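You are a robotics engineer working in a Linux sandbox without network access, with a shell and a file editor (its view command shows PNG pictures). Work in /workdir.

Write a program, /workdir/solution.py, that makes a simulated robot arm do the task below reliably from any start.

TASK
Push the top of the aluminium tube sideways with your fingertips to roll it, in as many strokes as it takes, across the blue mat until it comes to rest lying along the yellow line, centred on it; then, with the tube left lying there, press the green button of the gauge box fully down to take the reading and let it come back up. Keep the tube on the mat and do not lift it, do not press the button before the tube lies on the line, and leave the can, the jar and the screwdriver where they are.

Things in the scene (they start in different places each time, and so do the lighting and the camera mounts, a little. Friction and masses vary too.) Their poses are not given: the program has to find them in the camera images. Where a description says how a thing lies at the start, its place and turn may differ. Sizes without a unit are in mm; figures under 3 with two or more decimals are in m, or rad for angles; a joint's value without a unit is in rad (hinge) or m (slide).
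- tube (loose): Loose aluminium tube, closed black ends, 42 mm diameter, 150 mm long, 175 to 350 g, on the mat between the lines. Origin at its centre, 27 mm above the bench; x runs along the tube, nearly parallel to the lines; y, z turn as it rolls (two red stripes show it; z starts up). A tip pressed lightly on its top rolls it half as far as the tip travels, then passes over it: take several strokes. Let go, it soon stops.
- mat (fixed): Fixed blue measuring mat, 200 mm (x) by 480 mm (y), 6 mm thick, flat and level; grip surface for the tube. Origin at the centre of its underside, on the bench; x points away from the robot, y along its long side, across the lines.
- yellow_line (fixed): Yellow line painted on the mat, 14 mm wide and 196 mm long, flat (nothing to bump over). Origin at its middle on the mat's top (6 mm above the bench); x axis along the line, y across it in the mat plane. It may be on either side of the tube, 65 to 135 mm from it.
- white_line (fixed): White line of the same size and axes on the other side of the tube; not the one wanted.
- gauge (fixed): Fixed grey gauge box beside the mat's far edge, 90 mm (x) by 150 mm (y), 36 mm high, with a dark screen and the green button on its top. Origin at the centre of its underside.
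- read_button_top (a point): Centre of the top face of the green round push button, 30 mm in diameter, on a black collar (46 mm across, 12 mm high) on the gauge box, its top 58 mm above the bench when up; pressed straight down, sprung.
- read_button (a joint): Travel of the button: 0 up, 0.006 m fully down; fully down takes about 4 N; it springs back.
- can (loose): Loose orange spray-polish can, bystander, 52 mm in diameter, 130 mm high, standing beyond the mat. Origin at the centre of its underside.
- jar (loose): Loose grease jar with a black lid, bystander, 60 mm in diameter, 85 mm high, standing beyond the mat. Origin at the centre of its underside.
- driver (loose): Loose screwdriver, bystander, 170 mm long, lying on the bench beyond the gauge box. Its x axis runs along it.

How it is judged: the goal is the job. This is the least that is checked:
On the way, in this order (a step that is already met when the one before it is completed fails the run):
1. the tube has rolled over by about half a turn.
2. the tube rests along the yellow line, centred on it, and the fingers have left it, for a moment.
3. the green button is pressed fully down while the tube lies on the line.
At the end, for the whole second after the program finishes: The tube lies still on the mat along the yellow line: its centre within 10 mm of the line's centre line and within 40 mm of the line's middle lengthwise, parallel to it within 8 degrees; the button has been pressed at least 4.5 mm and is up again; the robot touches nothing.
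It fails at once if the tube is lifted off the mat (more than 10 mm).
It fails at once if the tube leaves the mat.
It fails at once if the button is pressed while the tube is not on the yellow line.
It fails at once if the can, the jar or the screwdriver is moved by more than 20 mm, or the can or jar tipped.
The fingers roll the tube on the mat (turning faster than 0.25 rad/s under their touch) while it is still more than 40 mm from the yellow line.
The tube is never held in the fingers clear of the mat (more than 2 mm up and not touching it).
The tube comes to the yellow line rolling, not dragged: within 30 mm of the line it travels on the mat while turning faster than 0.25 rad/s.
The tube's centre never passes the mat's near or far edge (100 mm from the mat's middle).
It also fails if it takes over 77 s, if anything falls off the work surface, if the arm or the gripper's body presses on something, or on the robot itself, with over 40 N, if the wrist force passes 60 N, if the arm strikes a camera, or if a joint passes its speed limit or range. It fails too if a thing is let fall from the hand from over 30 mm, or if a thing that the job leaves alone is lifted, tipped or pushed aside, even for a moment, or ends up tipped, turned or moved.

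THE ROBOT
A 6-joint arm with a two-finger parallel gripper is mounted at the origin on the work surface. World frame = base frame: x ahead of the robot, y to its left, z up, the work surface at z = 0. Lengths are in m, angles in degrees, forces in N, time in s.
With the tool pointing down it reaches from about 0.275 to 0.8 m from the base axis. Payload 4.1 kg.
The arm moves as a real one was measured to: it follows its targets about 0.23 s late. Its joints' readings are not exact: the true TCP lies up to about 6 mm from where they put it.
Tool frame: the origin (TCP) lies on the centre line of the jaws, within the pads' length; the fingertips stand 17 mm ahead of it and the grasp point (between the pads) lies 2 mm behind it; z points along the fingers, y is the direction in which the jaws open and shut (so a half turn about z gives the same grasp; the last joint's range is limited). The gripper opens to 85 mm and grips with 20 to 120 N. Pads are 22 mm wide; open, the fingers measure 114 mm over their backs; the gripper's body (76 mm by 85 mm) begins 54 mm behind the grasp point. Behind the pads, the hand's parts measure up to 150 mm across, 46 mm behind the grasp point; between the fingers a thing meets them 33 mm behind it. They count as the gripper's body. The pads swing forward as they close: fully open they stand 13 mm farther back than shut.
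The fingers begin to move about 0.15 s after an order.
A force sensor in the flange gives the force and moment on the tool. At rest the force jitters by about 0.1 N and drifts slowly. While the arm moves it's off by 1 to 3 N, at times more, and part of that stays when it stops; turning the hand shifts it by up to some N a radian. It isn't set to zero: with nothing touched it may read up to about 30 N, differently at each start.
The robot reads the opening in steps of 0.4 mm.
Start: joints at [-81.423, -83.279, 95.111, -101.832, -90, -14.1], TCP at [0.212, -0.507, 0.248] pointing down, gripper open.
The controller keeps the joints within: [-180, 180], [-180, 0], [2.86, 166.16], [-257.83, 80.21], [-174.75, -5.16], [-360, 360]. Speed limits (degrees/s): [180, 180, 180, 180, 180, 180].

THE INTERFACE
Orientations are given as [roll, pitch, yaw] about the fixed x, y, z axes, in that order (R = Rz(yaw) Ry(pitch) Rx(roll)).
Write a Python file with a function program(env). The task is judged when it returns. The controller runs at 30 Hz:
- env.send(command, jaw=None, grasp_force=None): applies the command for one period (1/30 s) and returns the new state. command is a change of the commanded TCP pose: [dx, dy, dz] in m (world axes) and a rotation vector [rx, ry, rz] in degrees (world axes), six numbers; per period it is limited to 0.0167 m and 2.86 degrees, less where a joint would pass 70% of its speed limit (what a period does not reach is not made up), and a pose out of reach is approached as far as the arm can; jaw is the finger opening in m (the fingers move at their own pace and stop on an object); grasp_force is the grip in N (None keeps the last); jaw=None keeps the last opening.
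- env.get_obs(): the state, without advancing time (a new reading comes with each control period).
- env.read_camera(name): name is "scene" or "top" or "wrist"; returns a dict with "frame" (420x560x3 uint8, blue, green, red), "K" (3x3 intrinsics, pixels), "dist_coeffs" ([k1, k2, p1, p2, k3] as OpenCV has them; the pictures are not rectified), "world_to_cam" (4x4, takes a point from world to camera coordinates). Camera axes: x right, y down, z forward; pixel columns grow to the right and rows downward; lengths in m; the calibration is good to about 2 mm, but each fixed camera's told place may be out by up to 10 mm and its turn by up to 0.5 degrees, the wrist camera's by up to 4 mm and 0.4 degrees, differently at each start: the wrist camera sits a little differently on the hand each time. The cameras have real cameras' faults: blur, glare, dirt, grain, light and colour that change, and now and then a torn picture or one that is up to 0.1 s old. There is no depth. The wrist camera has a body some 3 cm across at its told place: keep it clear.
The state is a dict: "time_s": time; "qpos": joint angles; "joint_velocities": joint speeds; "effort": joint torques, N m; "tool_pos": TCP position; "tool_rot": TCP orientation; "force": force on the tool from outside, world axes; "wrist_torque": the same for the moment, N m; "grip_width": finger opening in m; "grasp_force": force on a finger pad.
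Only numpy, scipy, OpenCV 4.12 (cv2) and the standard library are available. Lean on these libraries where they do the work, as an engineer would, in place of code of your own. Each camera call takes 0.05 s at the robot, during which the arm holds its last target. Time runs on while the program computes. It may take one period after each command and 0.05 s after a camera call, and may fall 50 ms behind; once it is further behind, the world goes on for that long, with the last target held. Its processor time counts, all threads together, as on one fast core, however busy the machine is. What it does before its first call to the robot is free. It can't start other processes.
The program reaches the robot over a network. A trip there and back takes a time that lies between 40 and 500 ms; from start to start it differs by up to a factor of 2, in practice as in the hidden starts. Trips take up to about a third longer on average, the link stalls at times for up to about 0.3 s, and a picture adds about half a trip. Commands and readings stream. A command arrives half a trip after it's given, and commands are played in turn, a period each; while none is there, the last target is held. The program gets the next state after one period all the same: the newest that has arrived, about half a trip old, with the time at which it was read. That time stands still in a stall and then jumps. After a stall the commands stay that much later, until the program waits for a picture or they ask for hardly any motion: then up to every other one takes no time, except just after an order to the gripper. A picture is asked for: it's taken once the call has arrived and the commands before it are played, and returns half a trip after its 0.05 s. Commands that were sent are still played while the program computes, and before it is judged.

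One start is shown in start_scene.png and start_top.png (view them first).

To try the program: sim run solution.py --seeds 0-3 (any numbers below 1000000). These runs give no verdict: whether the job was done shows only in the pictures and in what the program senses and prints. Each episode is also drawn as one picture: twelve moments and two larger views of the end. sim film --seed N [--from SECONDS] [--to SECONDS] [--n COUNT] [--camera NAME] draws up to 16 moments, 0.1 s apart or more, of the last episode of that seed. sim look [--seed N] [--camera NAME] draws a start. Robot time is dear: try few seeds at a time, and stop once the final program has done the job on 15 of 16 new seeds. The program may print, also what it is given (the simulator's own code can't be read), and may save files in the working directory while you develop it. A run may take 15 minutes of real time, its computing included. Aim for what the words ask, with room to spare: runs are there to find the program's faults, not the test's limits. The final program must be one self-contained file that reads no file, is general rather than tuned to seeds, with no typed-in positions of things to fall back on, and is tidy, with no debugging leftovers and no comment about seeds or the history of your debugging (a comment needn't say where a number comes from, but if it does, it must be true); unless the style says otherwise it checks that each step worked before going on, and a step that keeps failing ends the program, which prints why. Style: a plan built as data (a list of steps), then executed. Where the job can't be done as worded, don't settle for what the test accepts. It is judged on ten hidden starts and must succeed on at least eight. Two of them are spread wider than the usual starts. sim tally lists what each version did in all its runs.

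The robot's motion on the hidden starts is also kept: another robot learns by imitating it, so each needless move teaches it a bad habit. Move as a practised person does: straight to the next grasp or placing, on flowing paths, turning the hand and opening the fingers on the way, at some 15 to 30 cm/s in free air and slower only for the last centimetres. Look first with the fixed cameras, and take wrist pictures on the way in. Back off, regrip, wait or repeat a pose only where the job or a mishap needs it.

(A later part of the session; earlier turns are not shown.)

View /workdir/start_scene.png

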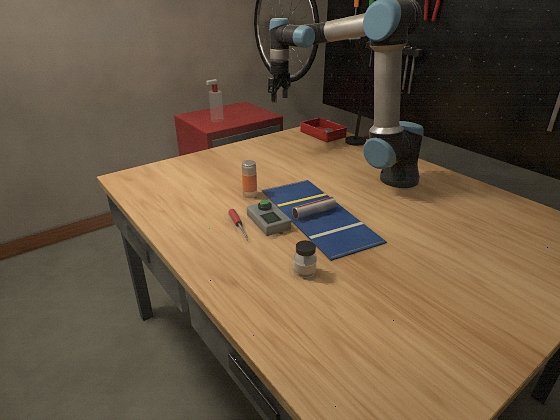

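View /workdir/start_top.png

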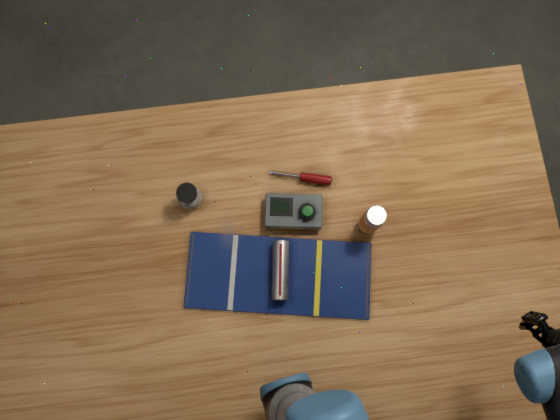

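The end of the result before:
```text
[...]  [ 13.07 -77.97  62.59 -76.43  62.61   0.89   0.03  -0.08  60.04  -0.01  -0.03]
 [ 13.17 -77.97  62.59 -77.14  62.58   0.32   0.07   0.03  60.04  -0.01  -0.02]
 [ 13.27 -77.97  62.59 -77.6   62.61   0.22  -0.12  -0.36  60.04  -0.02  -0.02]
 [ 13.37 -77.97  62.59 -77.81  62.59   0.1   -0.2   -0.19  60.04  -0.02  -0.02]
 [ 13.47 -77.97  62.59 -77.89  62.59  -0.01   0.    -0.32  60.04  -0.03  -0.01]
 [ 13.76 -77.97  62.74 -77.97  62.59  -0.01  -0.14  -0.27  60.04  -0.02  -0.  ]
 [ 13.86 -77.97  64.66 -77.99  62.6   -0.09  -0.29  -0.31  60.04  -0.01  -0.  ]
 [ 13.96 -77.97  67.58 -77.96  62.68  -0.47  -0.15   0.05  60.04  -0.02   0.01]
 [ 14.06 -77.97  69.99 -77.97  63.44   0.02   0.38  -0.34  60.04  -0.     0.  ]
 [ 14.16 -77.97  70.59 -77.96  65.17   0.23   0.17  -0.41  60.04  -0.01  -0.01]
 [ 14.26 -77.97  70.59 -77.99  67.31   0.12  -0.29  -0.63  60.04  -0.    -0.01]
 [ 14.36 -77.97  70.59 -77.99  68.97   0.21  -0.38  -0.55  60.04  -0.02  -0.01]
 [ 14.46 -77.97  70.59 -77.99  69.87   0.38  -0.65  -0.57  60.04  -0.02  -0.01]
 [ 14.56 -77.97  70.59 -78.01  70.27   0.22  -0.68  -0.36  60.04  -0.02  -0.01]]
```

```bash
cd /workdir; mkdir -p dev/top; cp pics/look_*.png dev/top/; for s in 1 2 4 6 8 9 11 12; do sim look --seed $s --camera wrist >/dev/null; done; python3 -c "
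import cv2,numpy as np
ims=[cv2.resize(cv2.imread(f'pics/look_{s}.png')[250:400,110:530],None,fx=2,fy=2,interpolation=cv2.INTER_CUBIC) for s in (1,2,4,6,8,9,11,12)]
cv2.imwrite('dev/m.png',np.vstack([np.hstack(ims[i*2:i*2+2]) for i in range(4)]))
"
```

View /workdir/dev/m.png

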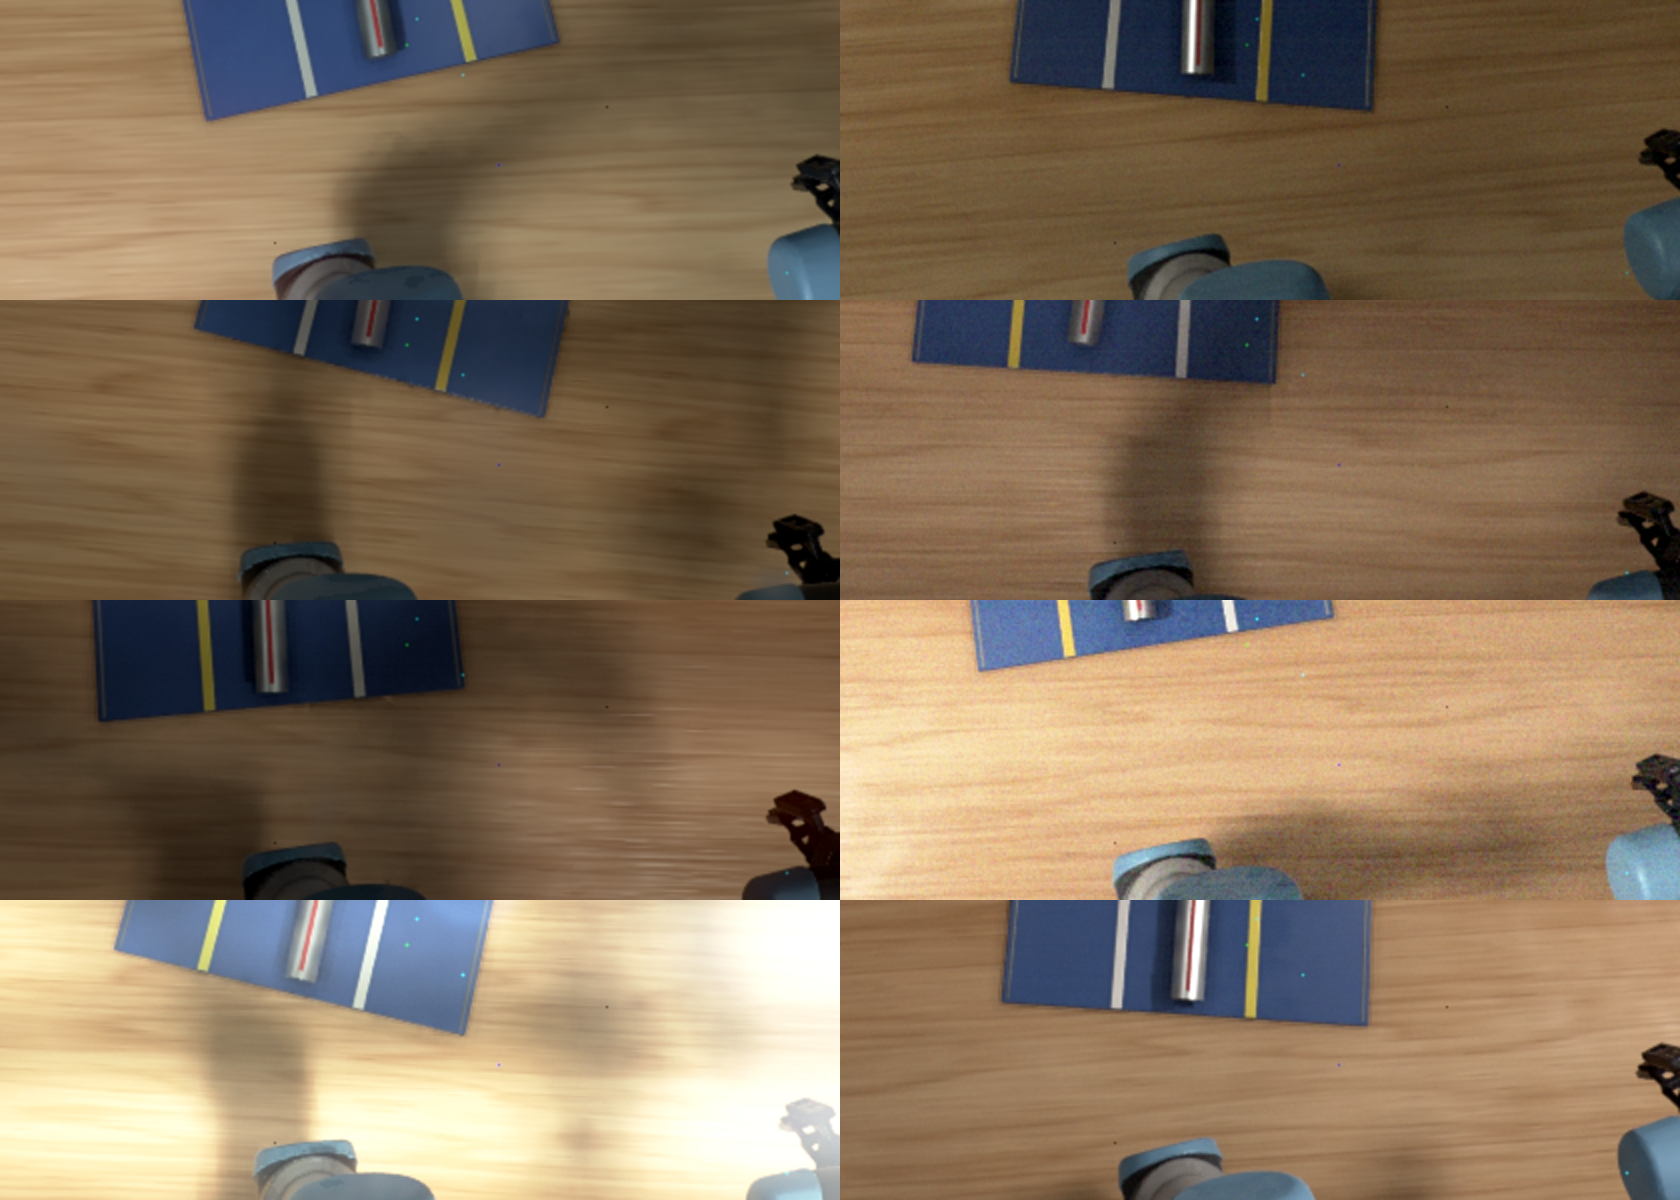

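```bash
cd /workdir; sim look --seed 1 --camera wrist; ls -t pics | head -3
cat dev/base.py > dev/e3.py; cat >> dev/e3.py <<'E'
import pickle,time
def program(env):
    A=Arm(env); top=A.pic('top'); A.pic()
    c,a,s,y,t=rough(top); e,n=axes(a); tube=c+t*n
    A.jaw=.05
    A.move(np.r_[tube,.15],2.4,a-np.pi/2); A.wait(.25); A.pic()
    A.move(np.r_[tube+.01*n,.08],.8); A.wait(.3); A.pic()
    pickle.dump((np.array(A.log),A.pics),open(f'/workdir/dev/s_{time.time_ns()}.pkl','wb'))
E
sim run dev/e3.py --seeds 6,8,9,11 ; python3 -c "
import pickle,cv2,glob,numpy as np
D=[pickle.load(open(f,'rb'))[1] for f in sorted(glob.glob('dev/s_*'))]
cv2.imwrite('dev/m.png',np.vstack([np.hstack([p['frame'] for p in P[1:]]) for P in D]))
for P in D: print([p['obs']['time_s'] for p in P])
"
```

View /workdir/dev/m.png

```text
picture: /workdir/pics/look_21.png
look_21.png
look_20.png
look_19.png
seed 6: ran (5.58 s)
  peaks (forces smoothed over 0.04 s; joint_speed as a share of its limit): {'wrist_N': 0.74, 'joint_speed': 0.4}
seed 8: ran (5.87 s)
  peaks (forces smoothed over 0.04 s; joint_speed as a share of its limit): {'wrist_N': 1.51, 'joint_speed': 0.35}
seed 9: ran (5.66 s)
  peaks (forces smoothed over 0.04 s; joint_speed as a share of its limit): {'wrist_N': 0.73, 'joint_speed': 0.35}
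seed 11: ran (5.64 s)
  peaks (forces smoothed over 0.04 s; joint_speed as a share of its limit): {'wrist_N': 0.66, 'joint_speed': 0.39}
seed 6 drawn, picture: /workdir/pics/film_7_6.png
seed 8 drawn, picture: /workdir/pics/film_7_8.png
seed 9 drawn, picture: /workdir/pics/film_7_9.png
seed 11 drawn, picture: /workdir/pics/film_7_11.png
4 run
[0.1167, 0.2667, 3.0667, 4.325]
[0.1083, 0.2417, 3.0083, 4.25]
[0.1167, 0.2667, 3.0583, 4.3083]
[0.1333, 0.3, 3.2417, 4.525]
```

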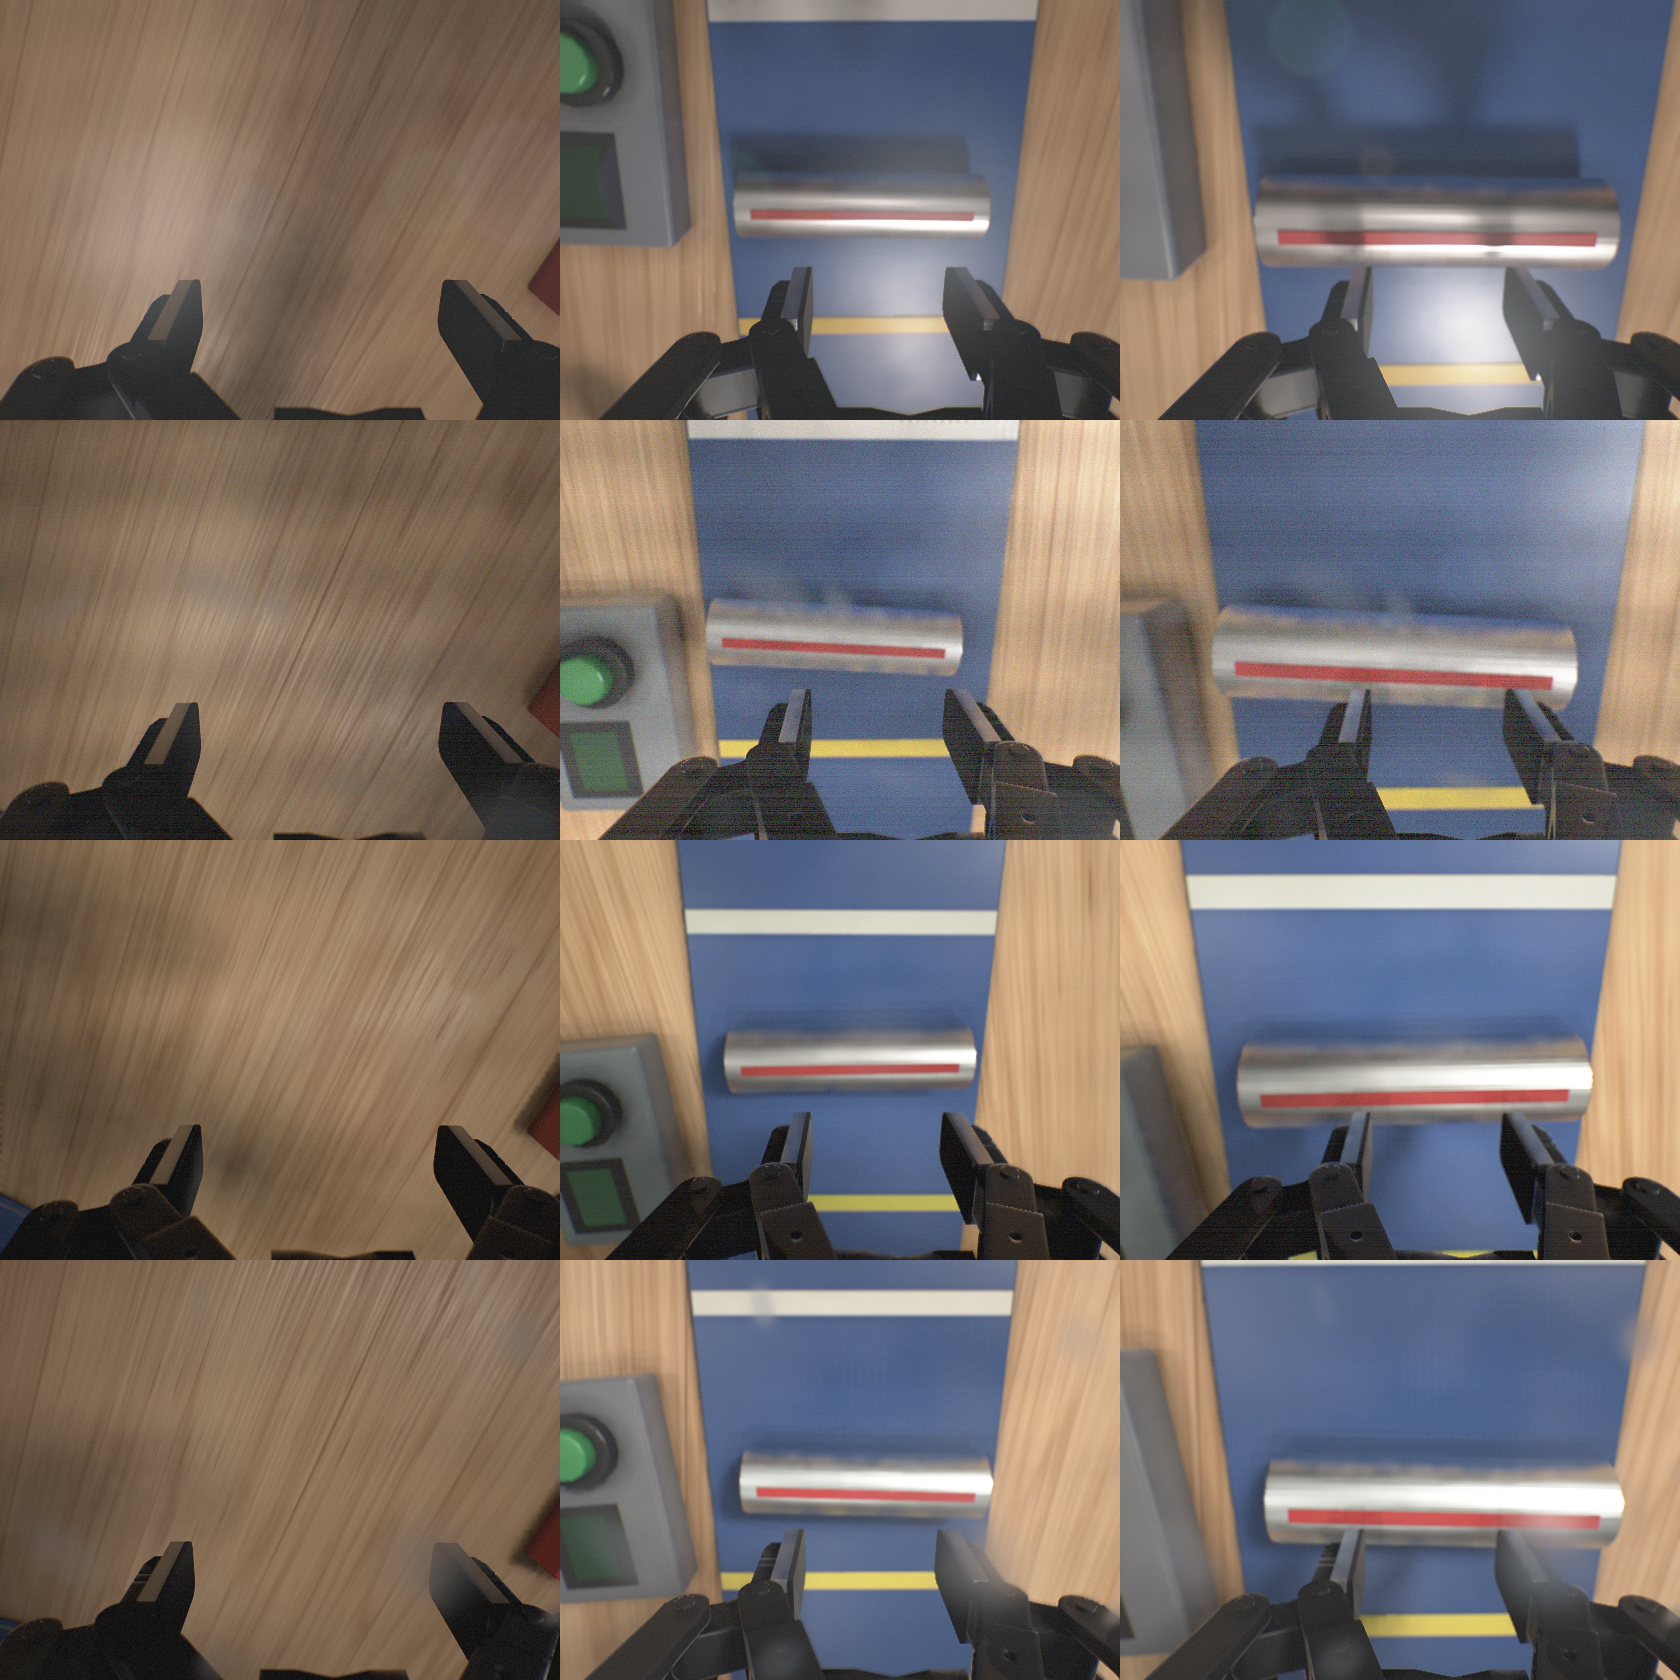

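```bash
cd /workdir; cat > solution.py <<'E'
"""Roll the tube onto the yellow line with the fingertips, then press the gauge's button.

The top camera gives the layout, from which a list of steps is planned. The wrist camera,
calibrated on the fingertips, measures tube and line before each stroke, and the force
sensor finds the tube's top and the button's stop.

Lengths are in m and angles in rad. A pose on the bench is (x, y, z, yaw); its axes u and v
run along and across the lines.
"""
from collections import deque, namedtuple
from math import ceil, comb

import cv2
import numpy as np
from scipy.spatial.transform import Rotation

DT = 1 / 30
UP = np.array([0.0, 0.0, 1.0])

# The things.
MAT_U, MAT_V, MAT_TOP = 0.200, 0.480, 0.006
LINE_WIDTH = 0.014
TUBE_RADIUS, TUBE_LENGTH = 0.021, 0.150
STRIPE_WIDTH, STRIPE_LENGTH = 0.005, 0.128
BUTTON_RADIUS, BUTTON_TOP, BUTTON_TRAVEL = 0.015, 0.058, 0.006

# The hand. The fingertips stand TIP_* ahead of the TCP, depending on the opening.
PAD_WIDTH, PAD_THICKNESS = 0.022, 0.007
ROLL_OPENING = 0.050
TIP_OPEN, TIP_ROLL, TIP_SHUT = 0.004, 0.014, 0.017

# The motion.
FREE_SPEED, STROKE_SPEED, PRESS_SPEED = 0.28, 0.08, 0.03
LOOK_HEIGHT = 0.15       # TCP height for the wrist picture on the way in
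STROKE_TRAVEL = 0.024    # planned tube travel per stroke: about the width of a fingertip
TIP_REACH = 0.014        # how far from a fingertip's middle the tube's top may lie
HOP = 0.012              # sets the height of the arc back between strokes
LEAD = 0.0006            # how far the target may run ahead of the arm when feeling for contact
TOUCH_FORCE = 3.0
STOP_FORCE = 8.0         # twice what the button's spring gives

# What counts as lying on the line.
ACROSS_TOLERANCE, ALONG_TOLERANCE, YAW_TOLERANCE = 0.004, 0.040, np.radians(8)


class StepFailed(Exception):
    """A step did not work; the message says why."""


# ---------------------------------------------------------------------------- geometry

def along(pose):
    return np.array([np.cos(pose[3]), np.sin(pose[3]), 0.0])


def across(pose):
    return np.array([-np.sin(pose[3]), np.cos(pose[3]), 0.0])


def shifted(pose, u=0.0, v=0.0, z=0.0, yaw=0.0):
    """The pose moved along its own axes."""
    return np.append(pose[:3] + u * along(pose) + v * across(pose) + z * UP, pose[3] + yaw)


def to_world(pose, points):
    return pose[:3] + points @ np.array([along(pose), across(pose), UP])


def to_local(pose, points):
    return (points - pose[:3]) @ np.array([along(pose), across(pose), UP]).T


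def vectors(x, y, z):
    return np.stack(np.broadcast_arrays(x, y, z), axis=-1)


def span(half, step):
    count = round(half / step)
    return np.arange(-count, count + 1) * step


# ---------------------------------------------------------------------------- pictures

class Picture:
    """A camera frame with its calibration; `correction` is added to camera coordinates."""

    def __init__(self, reading, correction=0.0):
        self.image = cv2.GaussianBlur(reading["frame"].astype(np.float32), (0, 0), 0.8)
        self.blueness = self.image[..., 0] - self.image[..., 2]
        self.K = np.asarray(reading["K"])
        self.distortion = np.ravel(reading["dist_coeffs"])
        self.rotation = np.asarray(reading["world_to_cam"])[:3, :3]
        self.translation = np.asarray(reading["world_to_cam"])[:3, 3] + correction
        self.centre = -self.rotation.T @ self.translation

    def project(self, points):
        # cv2.projectPoints also builds a Jacobian, which is too slow for the grid searches.
        x, y, z = np.moveaxis(points @ self.rotation.T + self.translation, -1, 0)
        x, y = x / z, y / z
        k1, k2, p1, p2, k3 = self.distortion
        r2 = x * x + y * y
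        radial = 1 + r2 * (k1 + r2 * (k2 + r2 * k3))
        column = x * radial + 2 * p1 * x * y + p2 * (r2 + 2 * x * x)
        row = y * radial + 2 * p2 * x * y + p1 * (r2 + 2 * y * y)
        return np.stack([column, row], axis=-1) * np.diag(self.K)[:2] + self.K[:2, 2]

    def plan_view(self, pose, us, vs):
        """The picture resampled on the level plane through `pose`; rows are u, columns v."""
        return sample(self.image, self.project(to_world(pose, vectors(us[:, None], vs, 0.0))))

    def edge_strength(self, channel, edges):
        """How sharp a step `channel` shows at each edge piece; `edges` is (poses, pieces, 2, 3).

        In a single channel the step must rise towards the left of the piece's direction, as
        seen from the camera. In a colour image any change of colour counts.
        """
        ends = self.project(edges)
        middle, tangent = ends.mean(axis=2), ends[:, :, 1] - ends[:, :, 0]
        left = tangent[..., ::-1] * [1, -1] / np.linalg.norm(tangent, axis=-1, keepdims=True)
        steps = np.diff([sample(channel, middle + k * left) for k in (-4.5, -1.5, 1.5, 4.5)], axis=0)
        if channel.ndim == 3:
            steps = np.linalg.norm(steps, axis=-1) / np.sqrt(3)
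        steps = steps / np.sqrt(np.abs(steps) + 10)
        return steps[1] - (steps[0] + steps[2]) / 2


def sample(image, pixels):
    return cv2.remap(image, pixels.astype(np.float32), None, cv2.INTER_LINEAR,
                     borderMode=cv2.BORDER_REPLICATE)


def pieces(points):
    """Cuts polylines (..., n, 3) into their edge pieces (..., n - 1, 2, 3)."""
    return np.stack([points[..., :-1, :], points[..., 1:, :]], axis=-2)


def outline(corners, count):
    """Edge pieces along a chain of corners, `count` for each side."""
    return np.concatenate([pieces(np.linspace(a, b, count + 1))
                           for a, b in zip(corners, corners[1:])])


def grid_search(score, stages):
    """Maximises score(offsets) over (u, v, z, yaw) offsets, on one grid after another.

    A stage maps the names of the offsets it varies to their (half range, step).
    """
    best = np.zeros(4)
    for stage in stages:
        grids = [span(*stage[name]) if name in stage else [0.0] for name in ("u", "v", "z", "yaw")]
        offsets = best + np.stack(np.meshgrid(*grids), axis=-1).reshape(-1, 4)
        scores = score(offsets)
        best = offsets[np.argmax(scores)]
    return best, scores.max()


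def displaced(edges, offsets):
    """The edge pieces of a model under each (u, v, z, yaw) offset."""
    du, dv, dz, yaw = offsets.T[..., None, None]
    u, v, z = np.moveaxis(edges, -1, 0)
    cos, sin = np.cos(yaw), np.sin(yaw)
    return vectors(du + cos * u - sin * v, dv + sin * u + cos * v, dz + z)


def fit_edges(picture, channel, pose, edges, stages):
    """The pose near `pose` at which the model's edges match best, and their mean strength."""
    def score(offsets):
        return picture.edge_strength(channel, to_world(pose, displaced(edges, offsets))).mean(axis=1)

    offset, strength = grid_search(score, stages)
    return shifted(pose, *offset), strength


def box_contrast(channel, rows, columns, margin):
    """The mean inside a box less the mean in the margin round it, for every box position."""
    inner, outer = (columns, rows), (columns + 2 * margin, rows + 2 * margin)
    inside = cv2.boxFilter(channel, -1, inner, normalize=False)
    around = cv2.boxFilter(channel, -1, outer, normalize=False) - inside
    return inside / np.prod(inner) - around / (np.prod(outer) - np.prod(inner))


def peak(response, us, vs):
    """The height and the (u, v) place of the highest response."""
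    row, column = np.unravel_index(np.argmax(response), response.shape)
    return response[row, column], us[row], vs[column]


def require(condition, complaint):
    if not condition:
        raise StepFailed(complaint)


# ---------------------------------------------------------------------------- top camera

def relative_blue(view):
    return (view[..., 0] - view[..., 2]) / (view[..., 0] + view[..., 2] + 20)


def find_mat(picture):
    """The pose of the middle of the mat's top: the blue rectangle within the arm's reach."""
    cell = 0.006
    us, vs = span(0.42, cell), span(0.60, cell)
    candidates = []
    for yaw in np.radians(span(40, 4)):
        frame = np.array([0.55, 0.0, MAT_TOP, yaw])
        blue = relative_blue(picture.plan_view(frame, us, vs))
        contrast, u, v = peak(box_contrast(blue, 33, 79, 4), us, vs)
        candidates.append((contrast, shifted(frame, u, v)))
    rough = max(candidates, key=lambda candidate: candidate[0])[1]
    corners = np.array([[1, 1, 0], [-1, 1, 0], [-1, -1, 0], [1, -1, 0], [1, 1, 0]])
    edges = outline(corners * [MAT_U / 2, MAT_V / 2, 0], 16)
    mat, strength = fit_edges(picture, picture.blueness, rough, edges, [
        dict(u=(0.009, 0.003), v=(0.009, 0.003), yaw=(0.06, 0.015)),
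        dict(u=(0.002, 0.0007), v=(0.002, 0.0007), yaw=(0.01, 0.0025))])
    require(strength > 1.5, "the top camera does not show the mat")
    return mat


def find_yellow_line(picture, mat):
    us, vs = span(0.08, 0.002), span(MAT_V / 2 - 0.015, 0.001)
    profile = np.median(picture.plan_view(mat, us, vs), axis=0)
    yellow = np.convolve(profile[:, 1] - profile[:, 0], np.ones(13) / 13, "same")
    require(yellow.max() - np.median(yellow) > 20, "the top camera does not show the yellow line")
    return shifted(mat, v=vs[np.argmax(yellow)])


def find_tube(picture, mat):
    """The rough pose of the tube's centre: a patch of its size that is not blue."""
    frame = shifted(mat, z=TUBE_RADIUS)
    us, vs = span(MAT_U / 2 - 0.004, 0.002), span(MAT_V / 2 - 0.01, 0.002)
    not_blue = -np.maximum(relative_blue(picture.plan_view(frame, us, vs)), 0)
    contrast, u, v = peak(box_contrast(not_blue, 75, 19, 6), us, vs)
    require(contrast > 0.02, "the top camera does not show the tube")
    return shifted(frame, u, v)


def find_button(picture, mat):
    """The centre of the button's top: the brightest green disc beyond the mat."""
    frame = shifted(mat, u=MAT_U / 2 + 0.09, z=BUTTON_TOP - MAT_TOP)
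    us, vs = span(0.11, 0.001), span(0.32, 0.001)
    view = picture.plan_view(frame, us, vs)
    green = np.maximum(view[..., 1] - np.maximum(view[..., 0], view[..., 2]), 0)
    radius = np.hypot(*np.meshgrid(span(0.023, 0.001), span(0.023, 0.001)))
    disc, ring = radius < BUTTON_RADIUS, (radius >= BUTTON_RADIUS) & (radius < 0.023)
    contrast, u, v = peak(cv2.filter2D(green, -1, disc / disc.sum() - ring / ring.sum()), us, vs)
    require(contrast > 6, "the top camera does not show the button")
    return shifted(frame, u, v)[:3]


# ---------------------------------------------------------------------------- wrist camera

def calibrate_wrist_camera(picture, state):
    """The correction that makes the open fingertips project where the picture shows them."""
    inner, half = state["grip_width"] / 2, PAD_WIDTH / 2
    corners = np.array([[half, inner + PAD_THICKNESS, -0.008], [half, inner + PAD_THICKNESS, 0],
                        [half, inner, 0], [-half, inner, 0], [-half, inner, -0.015]])
    pad = outline(corners + [0, 0, TIP_OPEN], 6)
    pads = np.concatenate([pad[:, ::-1], pad * [1, -1, 1]])
    hand = Rotation.from_euler("xyz", state["tool_rot"], degrees=True).as_matrix()
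    origin = np.append(state["tool_pos"], 0.0)
    seen, strength = fit_edges(picture, picture.image.mean(axis=2), origin, pads @ hand.T, [
        dict(u=(0.007, 0.001), v=(0.007, 0.001), z=(0.006, 0.002)),
        dict(u=(0.001, 0.0002), v=(0.001, 0.0002), z=(0.002, 0.0004))])
    require(strength > 1.0, "the wrist camera does not show the fingertips")
    return picture.rotation @ (seen - origin)[:3]


def line_edges():
    start, end = np.array([[-0.085, LINE_WIDTH / 2, 0], [0.085, LINE_WIDTH / 2, 0]])
    return np.concatenate([outline([start, end], 30), outline([-start, -end], 30)])


def measure_mat(picture, line):
    """The line's pose, with its height, from its own edges and the mat's long edges."""
    camera_v = to_local(line, picture.centre)[1]
    start, end = np.array([[MAT_U / 2, camera_v - 0.03, 0], [MAT_U / 2, camera_v + 0.12, 0]])
    sides = np.concatenate([outline([start, end], 25),
                            outline([end * [-1, 1, 1], start * [-1, 1, 1]], 25)])
    line, sides_strength = fit_edges(picture, picture.blueness, line, sides, [
        dict(u=(0.03, 0.001), z=(0.012, 0.002), yaw=(0.02, 0.02)),
        dict(u=(0.002, 0.0005), z=(0.002, 0.001), yaw=(0.02, 0.005)),
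        dict(u=(0.0006, 0.0002), z=(0.001, 0.0002), yaw=(0.004, 0.002))])
    line, line_strength = fit_edges(picture, picture.blueness, line, line_edges(),
                                    [dict(v=(0.035, 0.0003))])
    require(sides_strength > 1.5 and line_strength > 0.7,
            "the wrist camera does not show the mat and the line")
    return line


def tube_edges(camera, roll):
    """Edge pieces (poses, pieces, 2, 3) of the tube in its own level frame.

    They are its two flanks, its two end arcs and both sides of the stripe that faces the
    camera. `camera` is the camera's place in each pose's frame. Angles round the tube, and
    so `roll`, count from the top towards +v.
    """
    def surface(u, angle):
        return pieces(vectors(u, TUBE_RADIUS * np.sin(angle), TUBE_RADIUS * np.cos(angle)))

    facing = np.arctan2(camera[:, 1:2], camera[:, 2:])
    flank = np.arccos(TUBE_RADIUS / np.hypot(camera[:, 1:2], camera[:, 2:]))
    stripe = facing + (roll[:, None] - facing + np.pi / 2) % np.pi - np.pi / 2
    parts = []
    for side in (-1, 1):
        stripe_side = stripe + side * STRIPE_WIDTH / 2 / TUBE_RADIUS
        parts += [surface(np.linspace(-0.48, 0.48, 25) * TUBE_LENGTH, facing + side * flank),
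                  surface(side * TUBE_LENGTH / 2, facing + flank * np.linspace(-0.8, 0.8, 11)),
                  surface(np.linspace(-0.48, 0.48, 13) * STRIPE_LENGTH, stripe_side)]
    return np.concatenate(parts, axis=1)


def measure_tube(picture, tube, stages, roll=None):
    """The tube's pose near `tube`, where it would be turned by `roll` (None: not yet rolled)."""
    def score(offsets):
        turned = np.zeros(len(offsets)) if roll is None else roll + offsets[:, 1] / TUBE_RADIUS
        edges = tube_edges(to_local(tube, picture.centre) - offsets[:, :3], turned)
        world = to_world(tube, displaced(edges, offsets))
        return picture.edge_strength(picture.image, world).mean(axis=1)

    polish = dict(u=(0.001, 0.0005), v=(0.0008, 0.0002), yaw=(0.009, 0.003))
    offset, strength = grid_search(score, stages + [polish])
    require(strength > 0.6, "the wrist camera does not show the tube where it should be")
    return shifted(tube, *offset)


# ---------------------------------------------------------------------------- the arm

class Arm:
    """Moves the hand, pointing down, and keeps track of its target."""

    def __init__(self, env):
        self.env = env
        self.state = env.get_obs()
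        self.target = np.array(self.state["tool_pos"], dtype=float)
        self.yaw = np.radians(self.state["tool_rot"][2])
        self.recent_lift = deque([self.state["force"][2]], maxlen=9)

    def send(self, target, yaw, jaw=None):
        command = np.concatenate([target - self.target, np.degrees(yaw - self.yaw) * UP])
        self.state = self.env.send(command, jaw=jaw)
        self.target, self.yaw = target, yaw
        self.recent_lift.append(self.state["force"][2])

    def glide(self, points, speed, yaw=None, jaw=None, ramp=0.3):
        """Follows the Bezier curve from the target by way of `points`, easing in and out."""
        control = np.array([self.target, *points])
        t, degree = np.linspace(0, 1, 200)[:, None], len(control) - 1
        curve = sum(comb(degree, k) * t ** k * (1 - t) ** (degree - k) * point
                    for k, point in enumerate(control))
        distance = np.append(0, np.cumsum(np.linalg.norm(np.diff(curve, axis=0), axis=1)))
        ease = np.hanning(round(ramp / DT) + 2)[1:-1]
        pace = np.convolve(np.ones(max(1, ceil(distance[-1] / speed / DT))), ease)
        start_yaw, turn = self.yaw, 0.0 if yaw is None else yaw - self.yaw
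        for share in np.cumsum(pace) / pace.sum():
            point = np.array([np.interp(share * distance[-1], distance, c) for c in curve.T])
            self.send(point, start_yaw + share * turn, jaw)
            jaw = None

    def settle(self, within):
        """Lets the arm, which runs late, come `within` this distance of its target."""
        for _ in range(round(2.5 / DT)):
            if np.linalg.norm(self.state["tool_pos"] - self.target) < within:
                return
            self.send(self.target, self.yaw)
        raise StepFailed("the arm does not reach its target")

    def free_lift(self):
        """The upward force of the last moments: the sensor's zero, if they were in free air."""
        return np.median(self.recent_lift)

    def feel_down(self, zero, force, lowest, lead=LEAD):
        """Sinks until the upward force is `force` above `zero`; tells whether that happened.

        The target stays within `lead` of the height last read, which bounds the force
        however late the readings come.
        """
        for _ in range(round(12 / DT)):
            if min(list(self.recent_lift)[-2:]) - zero > force:
                return True
            height = self.state["tool_pos"][2]
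            if height < lowest:
                break
            drop = np.clip(self.target[2] - (height - lead), 0, lead / 4)
            self.send(self.target - drop * UP, self.yaw)
        return False


# ---------------------------------------------------------------------------- the job

class Job:
    """What is known of the scene, and the steps that act on it."""

    def __init__(self, env):
        self.env = env
        self.arm = Arm(env)
        self.correction = None      # of the wrist camera's place
        self.line = self.tube = None
        self.tube_start = None      # where the tube lay with a stripe on top
        self.button = None          # in the line's frame
        self.touch_height = None    # TCP height at which the tips meet the tube's top
        self.touched = False

    def wrist_picture(self):
        return Picture(self.env.read_camera("wrist"), self.correction)

    def distance_to_go(self):
        """The signed distance that the tube must roll to have its centre on the line."""
        return -to_local(self.line, self.tube[:3])[1] / np.cos(self.tube[3] - self.line[3])

    def hand_yaw(self):
        """With this yaw the two fingertips stand side by side along the tube."""
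        return self.tube[3] - np.pi / 2

    def survey(self):
        picture = Picture(self.env.read_camera("top"))
        mat = find_mat(picture)
        self.line, self.tube = find_yellow_line(picture, mat), find_tube(picture, mat)
        self.button = to_local(self.line, find_button(picture, mat))
        require(0.04 < abs(self.distance_to_go()) < 0.2, "tube and line are not a likely way apart")

    def calibrate(self):
        picture = Picture(self.env.read_camera("wrist"))
        self.correction = calibrate_wrist_camera(picture, self.env.get_obs())

    def approach(self):
        """Flies in above the tube, stopping short so that the camera also sees the line."""
        view = shifted(self.tube, v=min(-0.015, self.distance_to_go() + 0.085))
        self.arm.glide([np.append(view[:2], LOOK_HEIGHT)], FREE_SPEED, self.hand_yaw(),
                       jaw=ROLL_OPENING, ramp=0.6)
        self.arm.settle(0.003)

    def measure_layout(self):
        picture = self.wrist_picture()
        line = measure_mat(picture, self.line)
        guess = shifted(line, *to_local(self.line, self.tube[:3]))
        self.tube = self.tube_start = measure_tube(picture, guess, [
            dict(v=(0.012, 0.0008), yaw=(0.18, 0.015)), dict(u=(0.025, 0.0007)),
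            dict(v=(0.002, 0.0005), yaw=(0.02, 0.005))])
        self.line = line
        self.touch_height = self.tube[2] + TUBE_RADIUS + TIP_ROLL

    def track(self):
        """Measures the tube anew, and the line too for as long as it is in clear view."""
        picture = self.wrist_picture()
        roll = to_local(self.tube_start, self.tube[:3])[1] / TUBE_RADIUS
        self.tube = measure_tube(picture, self.tube, [dict(v=(0.03, 0.0007), yaw=(0.03, 0.015))], roll)
        if 0.04 < abs(self.distance_to_go()) < 0.09:
            line, strength = fit_edges(picture, picture.blueness, self.line, line_edges(),
                                       [dict(v=(0.008, 0.0002))])
            if strength > 1.0:
                self.line = line

    def stroke(self, strokes_left):
        """Sets the tips on the tube and rolls it by its share of the way still to go."""
        arm = self.arm
        travel = np.clip(self.distance_to_go() / strokes_left, -STROKE_TRAVEL, STROKE_TRAVEL)
        doubt = 0.0 if self.touched else 0.002
        landing = shifted(self.tube, v=-travel / 2)[:3]
        landing[2] = self.touch_height + doubt - LEAD / 2
        if arm.target[2] < landing[2] + HOP:
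            arm.glide([arm.target + HOP * UP, landing + HOP * UP, landing], STROKE_SPEED, self.hand_yaw())
        else:
            above = np.append(landing[:2], (landing[2] + arm.target[2]) / 2)
            arm.glide([above, landing], FREE_SPEED * 0.6, self.hand_yaw(), ramp=0.5)
        zero = arm.free_lift()
        arm.settle(0.002)

        self.track()
        direction = np.sign(travel)
        ahead = -direction * to_local(self.tube, arm.target)[1]
        require(-TIP_REACH / 2 < ahead < TIP_REACH + 0.001, "the tube is not under the fingertips")
        require(arm.feel_down(zero, TOUCH_FORCE, self.touch_height - 0.003 - 2 * doubt),
                "the fingertips do not feel the tube")
        self.touch_height, self.touched = arm.state["tool_pos"][2], True

        # The tips travel twice as far as the tube, whose top so moves back under them.
        share = direction * self.distance_to_go() / strokes_left
        travel = direction * min(share, ahead + TIP_REACH)
        end = arm.target + 2 * travel * across(self.tube)
        end[2] = self.touch_height - LEAD
        arm.glide([end], STROKE_SPEED)
        self.tube = shifted(self.tube, v=travel)
        if strokes_left == 1:
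            arm.settle(0.0015)

    def release(self):
        """Lifts the tips off the tube, high enough to clear the button later."""
        self.arm.glide([np.append(self.arm.target[:2], self.touch_height + 0.025)], FREE_SPEED / 2)
        self.arm.settle(0.003)

    def check_on_line(self):
        self.track()
        u, v, _ = to_local(self.line, self.tube[:3])
        yaw = self.tube[3] - self.line[3]
        place = f"{v * 1000:+.1f} mm across, {u * 1000:+.1f} mm along, {np.degrees(yaw):+.1f} degrees"
        require(abs(v) < ACROSS_TOLERANCE and abs(u) < ALONG_TOLERANCE and abs(yaw) < YAW_TOLERANCE,
                f"the tube is off the line: {place}")
        print(f"the tube lies on the line: {place}")

    def correct_tube(self):
        if abs(self.distance_to_go()) >= ACROSS_TOLERANCE:
            self.stroke(1)
            self.release()

    def press_button(self):
        """Shuts the fingers on the way, presses the button to its stop and backs off."""
        arm = self.arm
        top = to_world(self.line, self.button)
        tube_top = self.touch_height - TIP_ROLL
        top[2] = tube_top + BUTTON_TOP - (MAT_TOP + 2 * TUBE_RADIUS) + TIP_SHUT
        stop, clear = top[2] - BUTTON_TRAVEL, top + 0.035 * UP
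        arm.glide([np.append(arm.target[:2], clear[2]), clear, clear, top + 0.003 * UP],
                  FREE_SPEED * 0.75, jaw=0.0, ramp=0.5)
        arm.glide([np.append(top[:2], stop + 0.0015)], PRESS_SPEED, ramp=0.2)
        pressed = arm.feel_down(arm.free_lift(), STOP_FORCE, stop - 0.003, lead=2 * LEAD)
        error = arm.state["tool_pos"][2] - stop
        arm.glide([top + 0.04 * UP], FREE_SPEED / 2, ramp=0.5)
        arm.settle(0.005)
        require(pressed and abs(error) < 0.003, "the button's stop was not felt where it should be")
        print("the button was pressed to its stop and let go")


Step = namedtuple("Step", "name action args tries remedy", defaults=((), 3, None))


def make_plan(job):
    count = ceil(abs(job.distance_to_go()) / STROKE_TRAVEL)
    return [
        Step("approach the tube", job.approach, tries=1),
        Step("measure tube and line", job.measure_layout),
        *(Step(f"stroke {k + 1} of {count}", job.stroke, (count - k,)) for k in range(count)),
        Step("let go of the tube", job.release, tries=1),
        Step("check the tube", job.check_on_line, tries=5, remedy=job.correct_tube),
        Step("press the button", job.press_button, tries=2),
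    ]


def execute(plan):
    """Runs the steps in turn, each up to its number of tries; tells whether all worked."""
    for step in plan:
        for attempt in range(step.tries):
            try:
                if attempt and step.remedy:
                    step.remedy()
                step.action(*step.args)
                break
            except StepFailed as failure:
                print(f"{step.name}, try {attempt + 1}: {failure}")
        else:
            print(f"stopping: '{step.name}' keeps failing")
            return False
    return True


def program(env):
    job = Job(env)
    looks = [Step("survey the bench", job.survey, tries=5),
             Step("calibrate the wrist camera", job.calibrate, tries=5)]
    if execute(looks) and not execute(make_plan(job)) and job.touch_height is not None:
        if job.arm.target[2] < job.touch_height + HOP:
            job.release()
E
cat > dev/off.py <<'E'
import sys,pickle,glob,time;sys.path.insert(0,'.')
import solution as S, numpy as np, cv2
np.set_printoptions(suppress=True,precision=4,linewidth=200)
gs=S.grid_search; last=[]
def g(score,st):
    t=time.time(); r=gs(score,st); last.append(r); print('    gs',r[0]*1000,'str %.2f'%r[1],'%.0f ms'%((time.time()-t)*1e3)); return r
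S.grid_search=g
def draw(im,pic,E,col):
    for a,b in pic.project(E): cv2.circle(im,tuple(np.int32(((a+b)/2+.5)*2*16-8)),20,col,-1,cv2.LINE_AA,4)
big=lambda r: cv2.resize(r['frame'],None,fx=2,fy=2)
rows=[]
for f in sorted(glob.glob('dev/s_*')):
    P=pickle.load(open(f,'rb'))[1]; print(f)
    t=time.time();p=S.Picture(P[0]); mat=S.find_mat(p); line=S.find_yellow_line(p,mat); tube=S.find_tube(p,mat); b=S.find_button(p,mat); print(time.time()-t,mat,S.to_local(line,tube[:3]),S.to_local(line,b))
    p=S.Picture(P[1]); cor=S.calibrate_wrist_camera(p,P[1]['obs']); print('cor',cor*1000)
    p=S.Picture(P[1],cor); im0=big(P[1]); st=P[1]['obs']; R=S.Rotation.from_euler('xyz',st['tool_rot'],degrees=True).as_matrix(); w=st['grip_width']/2
    pad=S.outline(np.array([[.011,w+.007,-.004],[.011,w+.007,.004],[.011,w,.004],[-.011,w,.004],[-.011,w,-.011]]),6); draw(im0,p,np.r_[pad,pad*[1,-1,1]]@R.T+st['tool_pos'],(0,255,0))
    p=S.Picture(P[2],cor); l2=S.measure_mat(p,line); guess=S.shifted(l2,*S.to_local(line,tube[:3]))
    t2=S.measure_tube(p,guess,[dict(v=(0.012, 0.0008), yaw=(0.18, 0.015)), dict(u=(0.025, 0.0007)),dict(v=(0.002, 0.0005), yaw=(0.02, 0.005))])
    im1=big(P[2]); draw(im1,p,S.to_world(l2,S.line_edges()),(0,0,255)); draw(im1,p,S.to_world(t2,S.tube_edges(S.to_local(t2,p.centre)[None],np.zeros(1))[0]),(0,255,0))
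    draw(im1,p,np.array([[S.to_world(l2,S.to_local(line,b))]*2]),(0,0,255))
    p=S.Picture(P[3],cor); t3=S.measure_tube(p,t2,[dict(v=(0.03, 0.0007), yaw=(0.03, 0.015))],0.); S.measure_mat(p,l2)
    rows.append(np.hstack([im0[500:800,280:1040],im1[250:550,:940]]))
cv2.imwrite('dev/m.png',np.vstack(rows))
E
python3 dev/off.py
```

View /workdir/dev/m.png

```text
dev/s_1799221033752775811.pkl
    gs [ -0.7  -1.6   0.  -32.5] str 7.13 70 ms
0.3413054943084717 [0.5556 0.0416 0.006  0.1071] [ 0.006 -0.101  0.021] [ 0.159 -0.187  0.052]
    gs [-3.  -0.4  4.   0. ] str 3.71 229 ms
cor [ 2.9268  1.9317 -3.5864]
    gs [-10.2   0.   -0.6  12. ] str 4.12 233 ms
    gs [ 0.  -4.2  0.   0. ] str 2.44 17 ms
    gs [  1.4  -1.1   0.  -20. ] str 1.95 204 ms
    gs [ -0.5 -10.5   0.    0. ] str 1.67 97 ms
    gs [ 0.7  0.   0.2 -5. ] str 3.38 217 ms
    gs [0.  1.2 0.  0. ] str 1.66 16 ms
dev/s_1799221033766241780.pkl
    gs [ 0.  -0.7  0.  25. ] str 4.90 72 ms
0.33852314949035645 [ 0.5079  0.0864  0.006  -0.0448] [ 0.008 -0.094  0.021] [ 0.158 -0.078  0.052]
    gs [-2.8 -0.4  6.4  0. ] str 3.77 182 ms
cor [ 2.7451  2.5658 -5.9027]
    gs [ 6.3  0.  -1.2  2. ] str 4.15 202 ms
    gs [0.  4.8 0.  0. ] str 3.64 22 ms
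    gs [  2.8  -2.2   0.  -50. ] str 2.53 208 ms
    gs [ 0.  28.5  0.   0. ] str 1.79 107 ms
    gs [ 0.1  0.   0.  -3. ] str 2.65 232 ms
    gs [0.  1.5 0.  0. ] str 1.99 16 ms
dev/s_1799221033898848298.pkl
    gs [ 1.6  1.6  0.  22.5] str 6.18 65 ms
0.37091898918151855 [ 0.463   0.0447  0.006  -0.1869] [-0.004 -0.128  0.021] [ 0.163 -0.096  0.052]
    gs [-3.8  2.8  2.   0. ] str 3.61 157 ms
cor [ 2.4282  4.458  -0.7143]
    gs [14.1  0.  -1.6  1. ] str 4.68 195 ms
    gs [0.  2.7 0.  0. ] str 2.78 13 ms
    gs [ -2.1 -12.2   0.   25. ] str 1.53 158 ms
    gs [ 1.  -4.4  0.  -3. ] str 1.11 92 ms
    gs [-0.1  0.   0.2  3. ] str 3.09 190 ms
    gs [0.  0.9 0.  0. ] str 1.51 15 ms
dev/s_1799221034294488748.pkl
    gs [ -1.4  -0.7   0.  -27.5] str 4.33 69 ms
0.2992274761199951 [0.4623 0.0536 0.006  0.1121] [-0.006 -0.086  0.021] [ 0.163 -0.113  0.052]
    gs [-0.6  1.6  4.   0. ] str 3.61 213 ms
cor [-0.0589  2.8113 -3.3186]
    gs [ 0.3  0.  -1.2 10. ] str 4.04 214 ms
    gs [0.  4.2 0.  0. ] str 3.02 18 ms
    gs [ -1.4  -0.5   0.  -32. ] str 2.24 194 ms
    gs [0.5 0.5 0.  3. ] str 1.41 94 ms
    gs [ 0.8  0.   0.  -5. ] str 2.80 191 ms
    gs [0.  1.2 0.  0. ] str 1.67 16 ms
```

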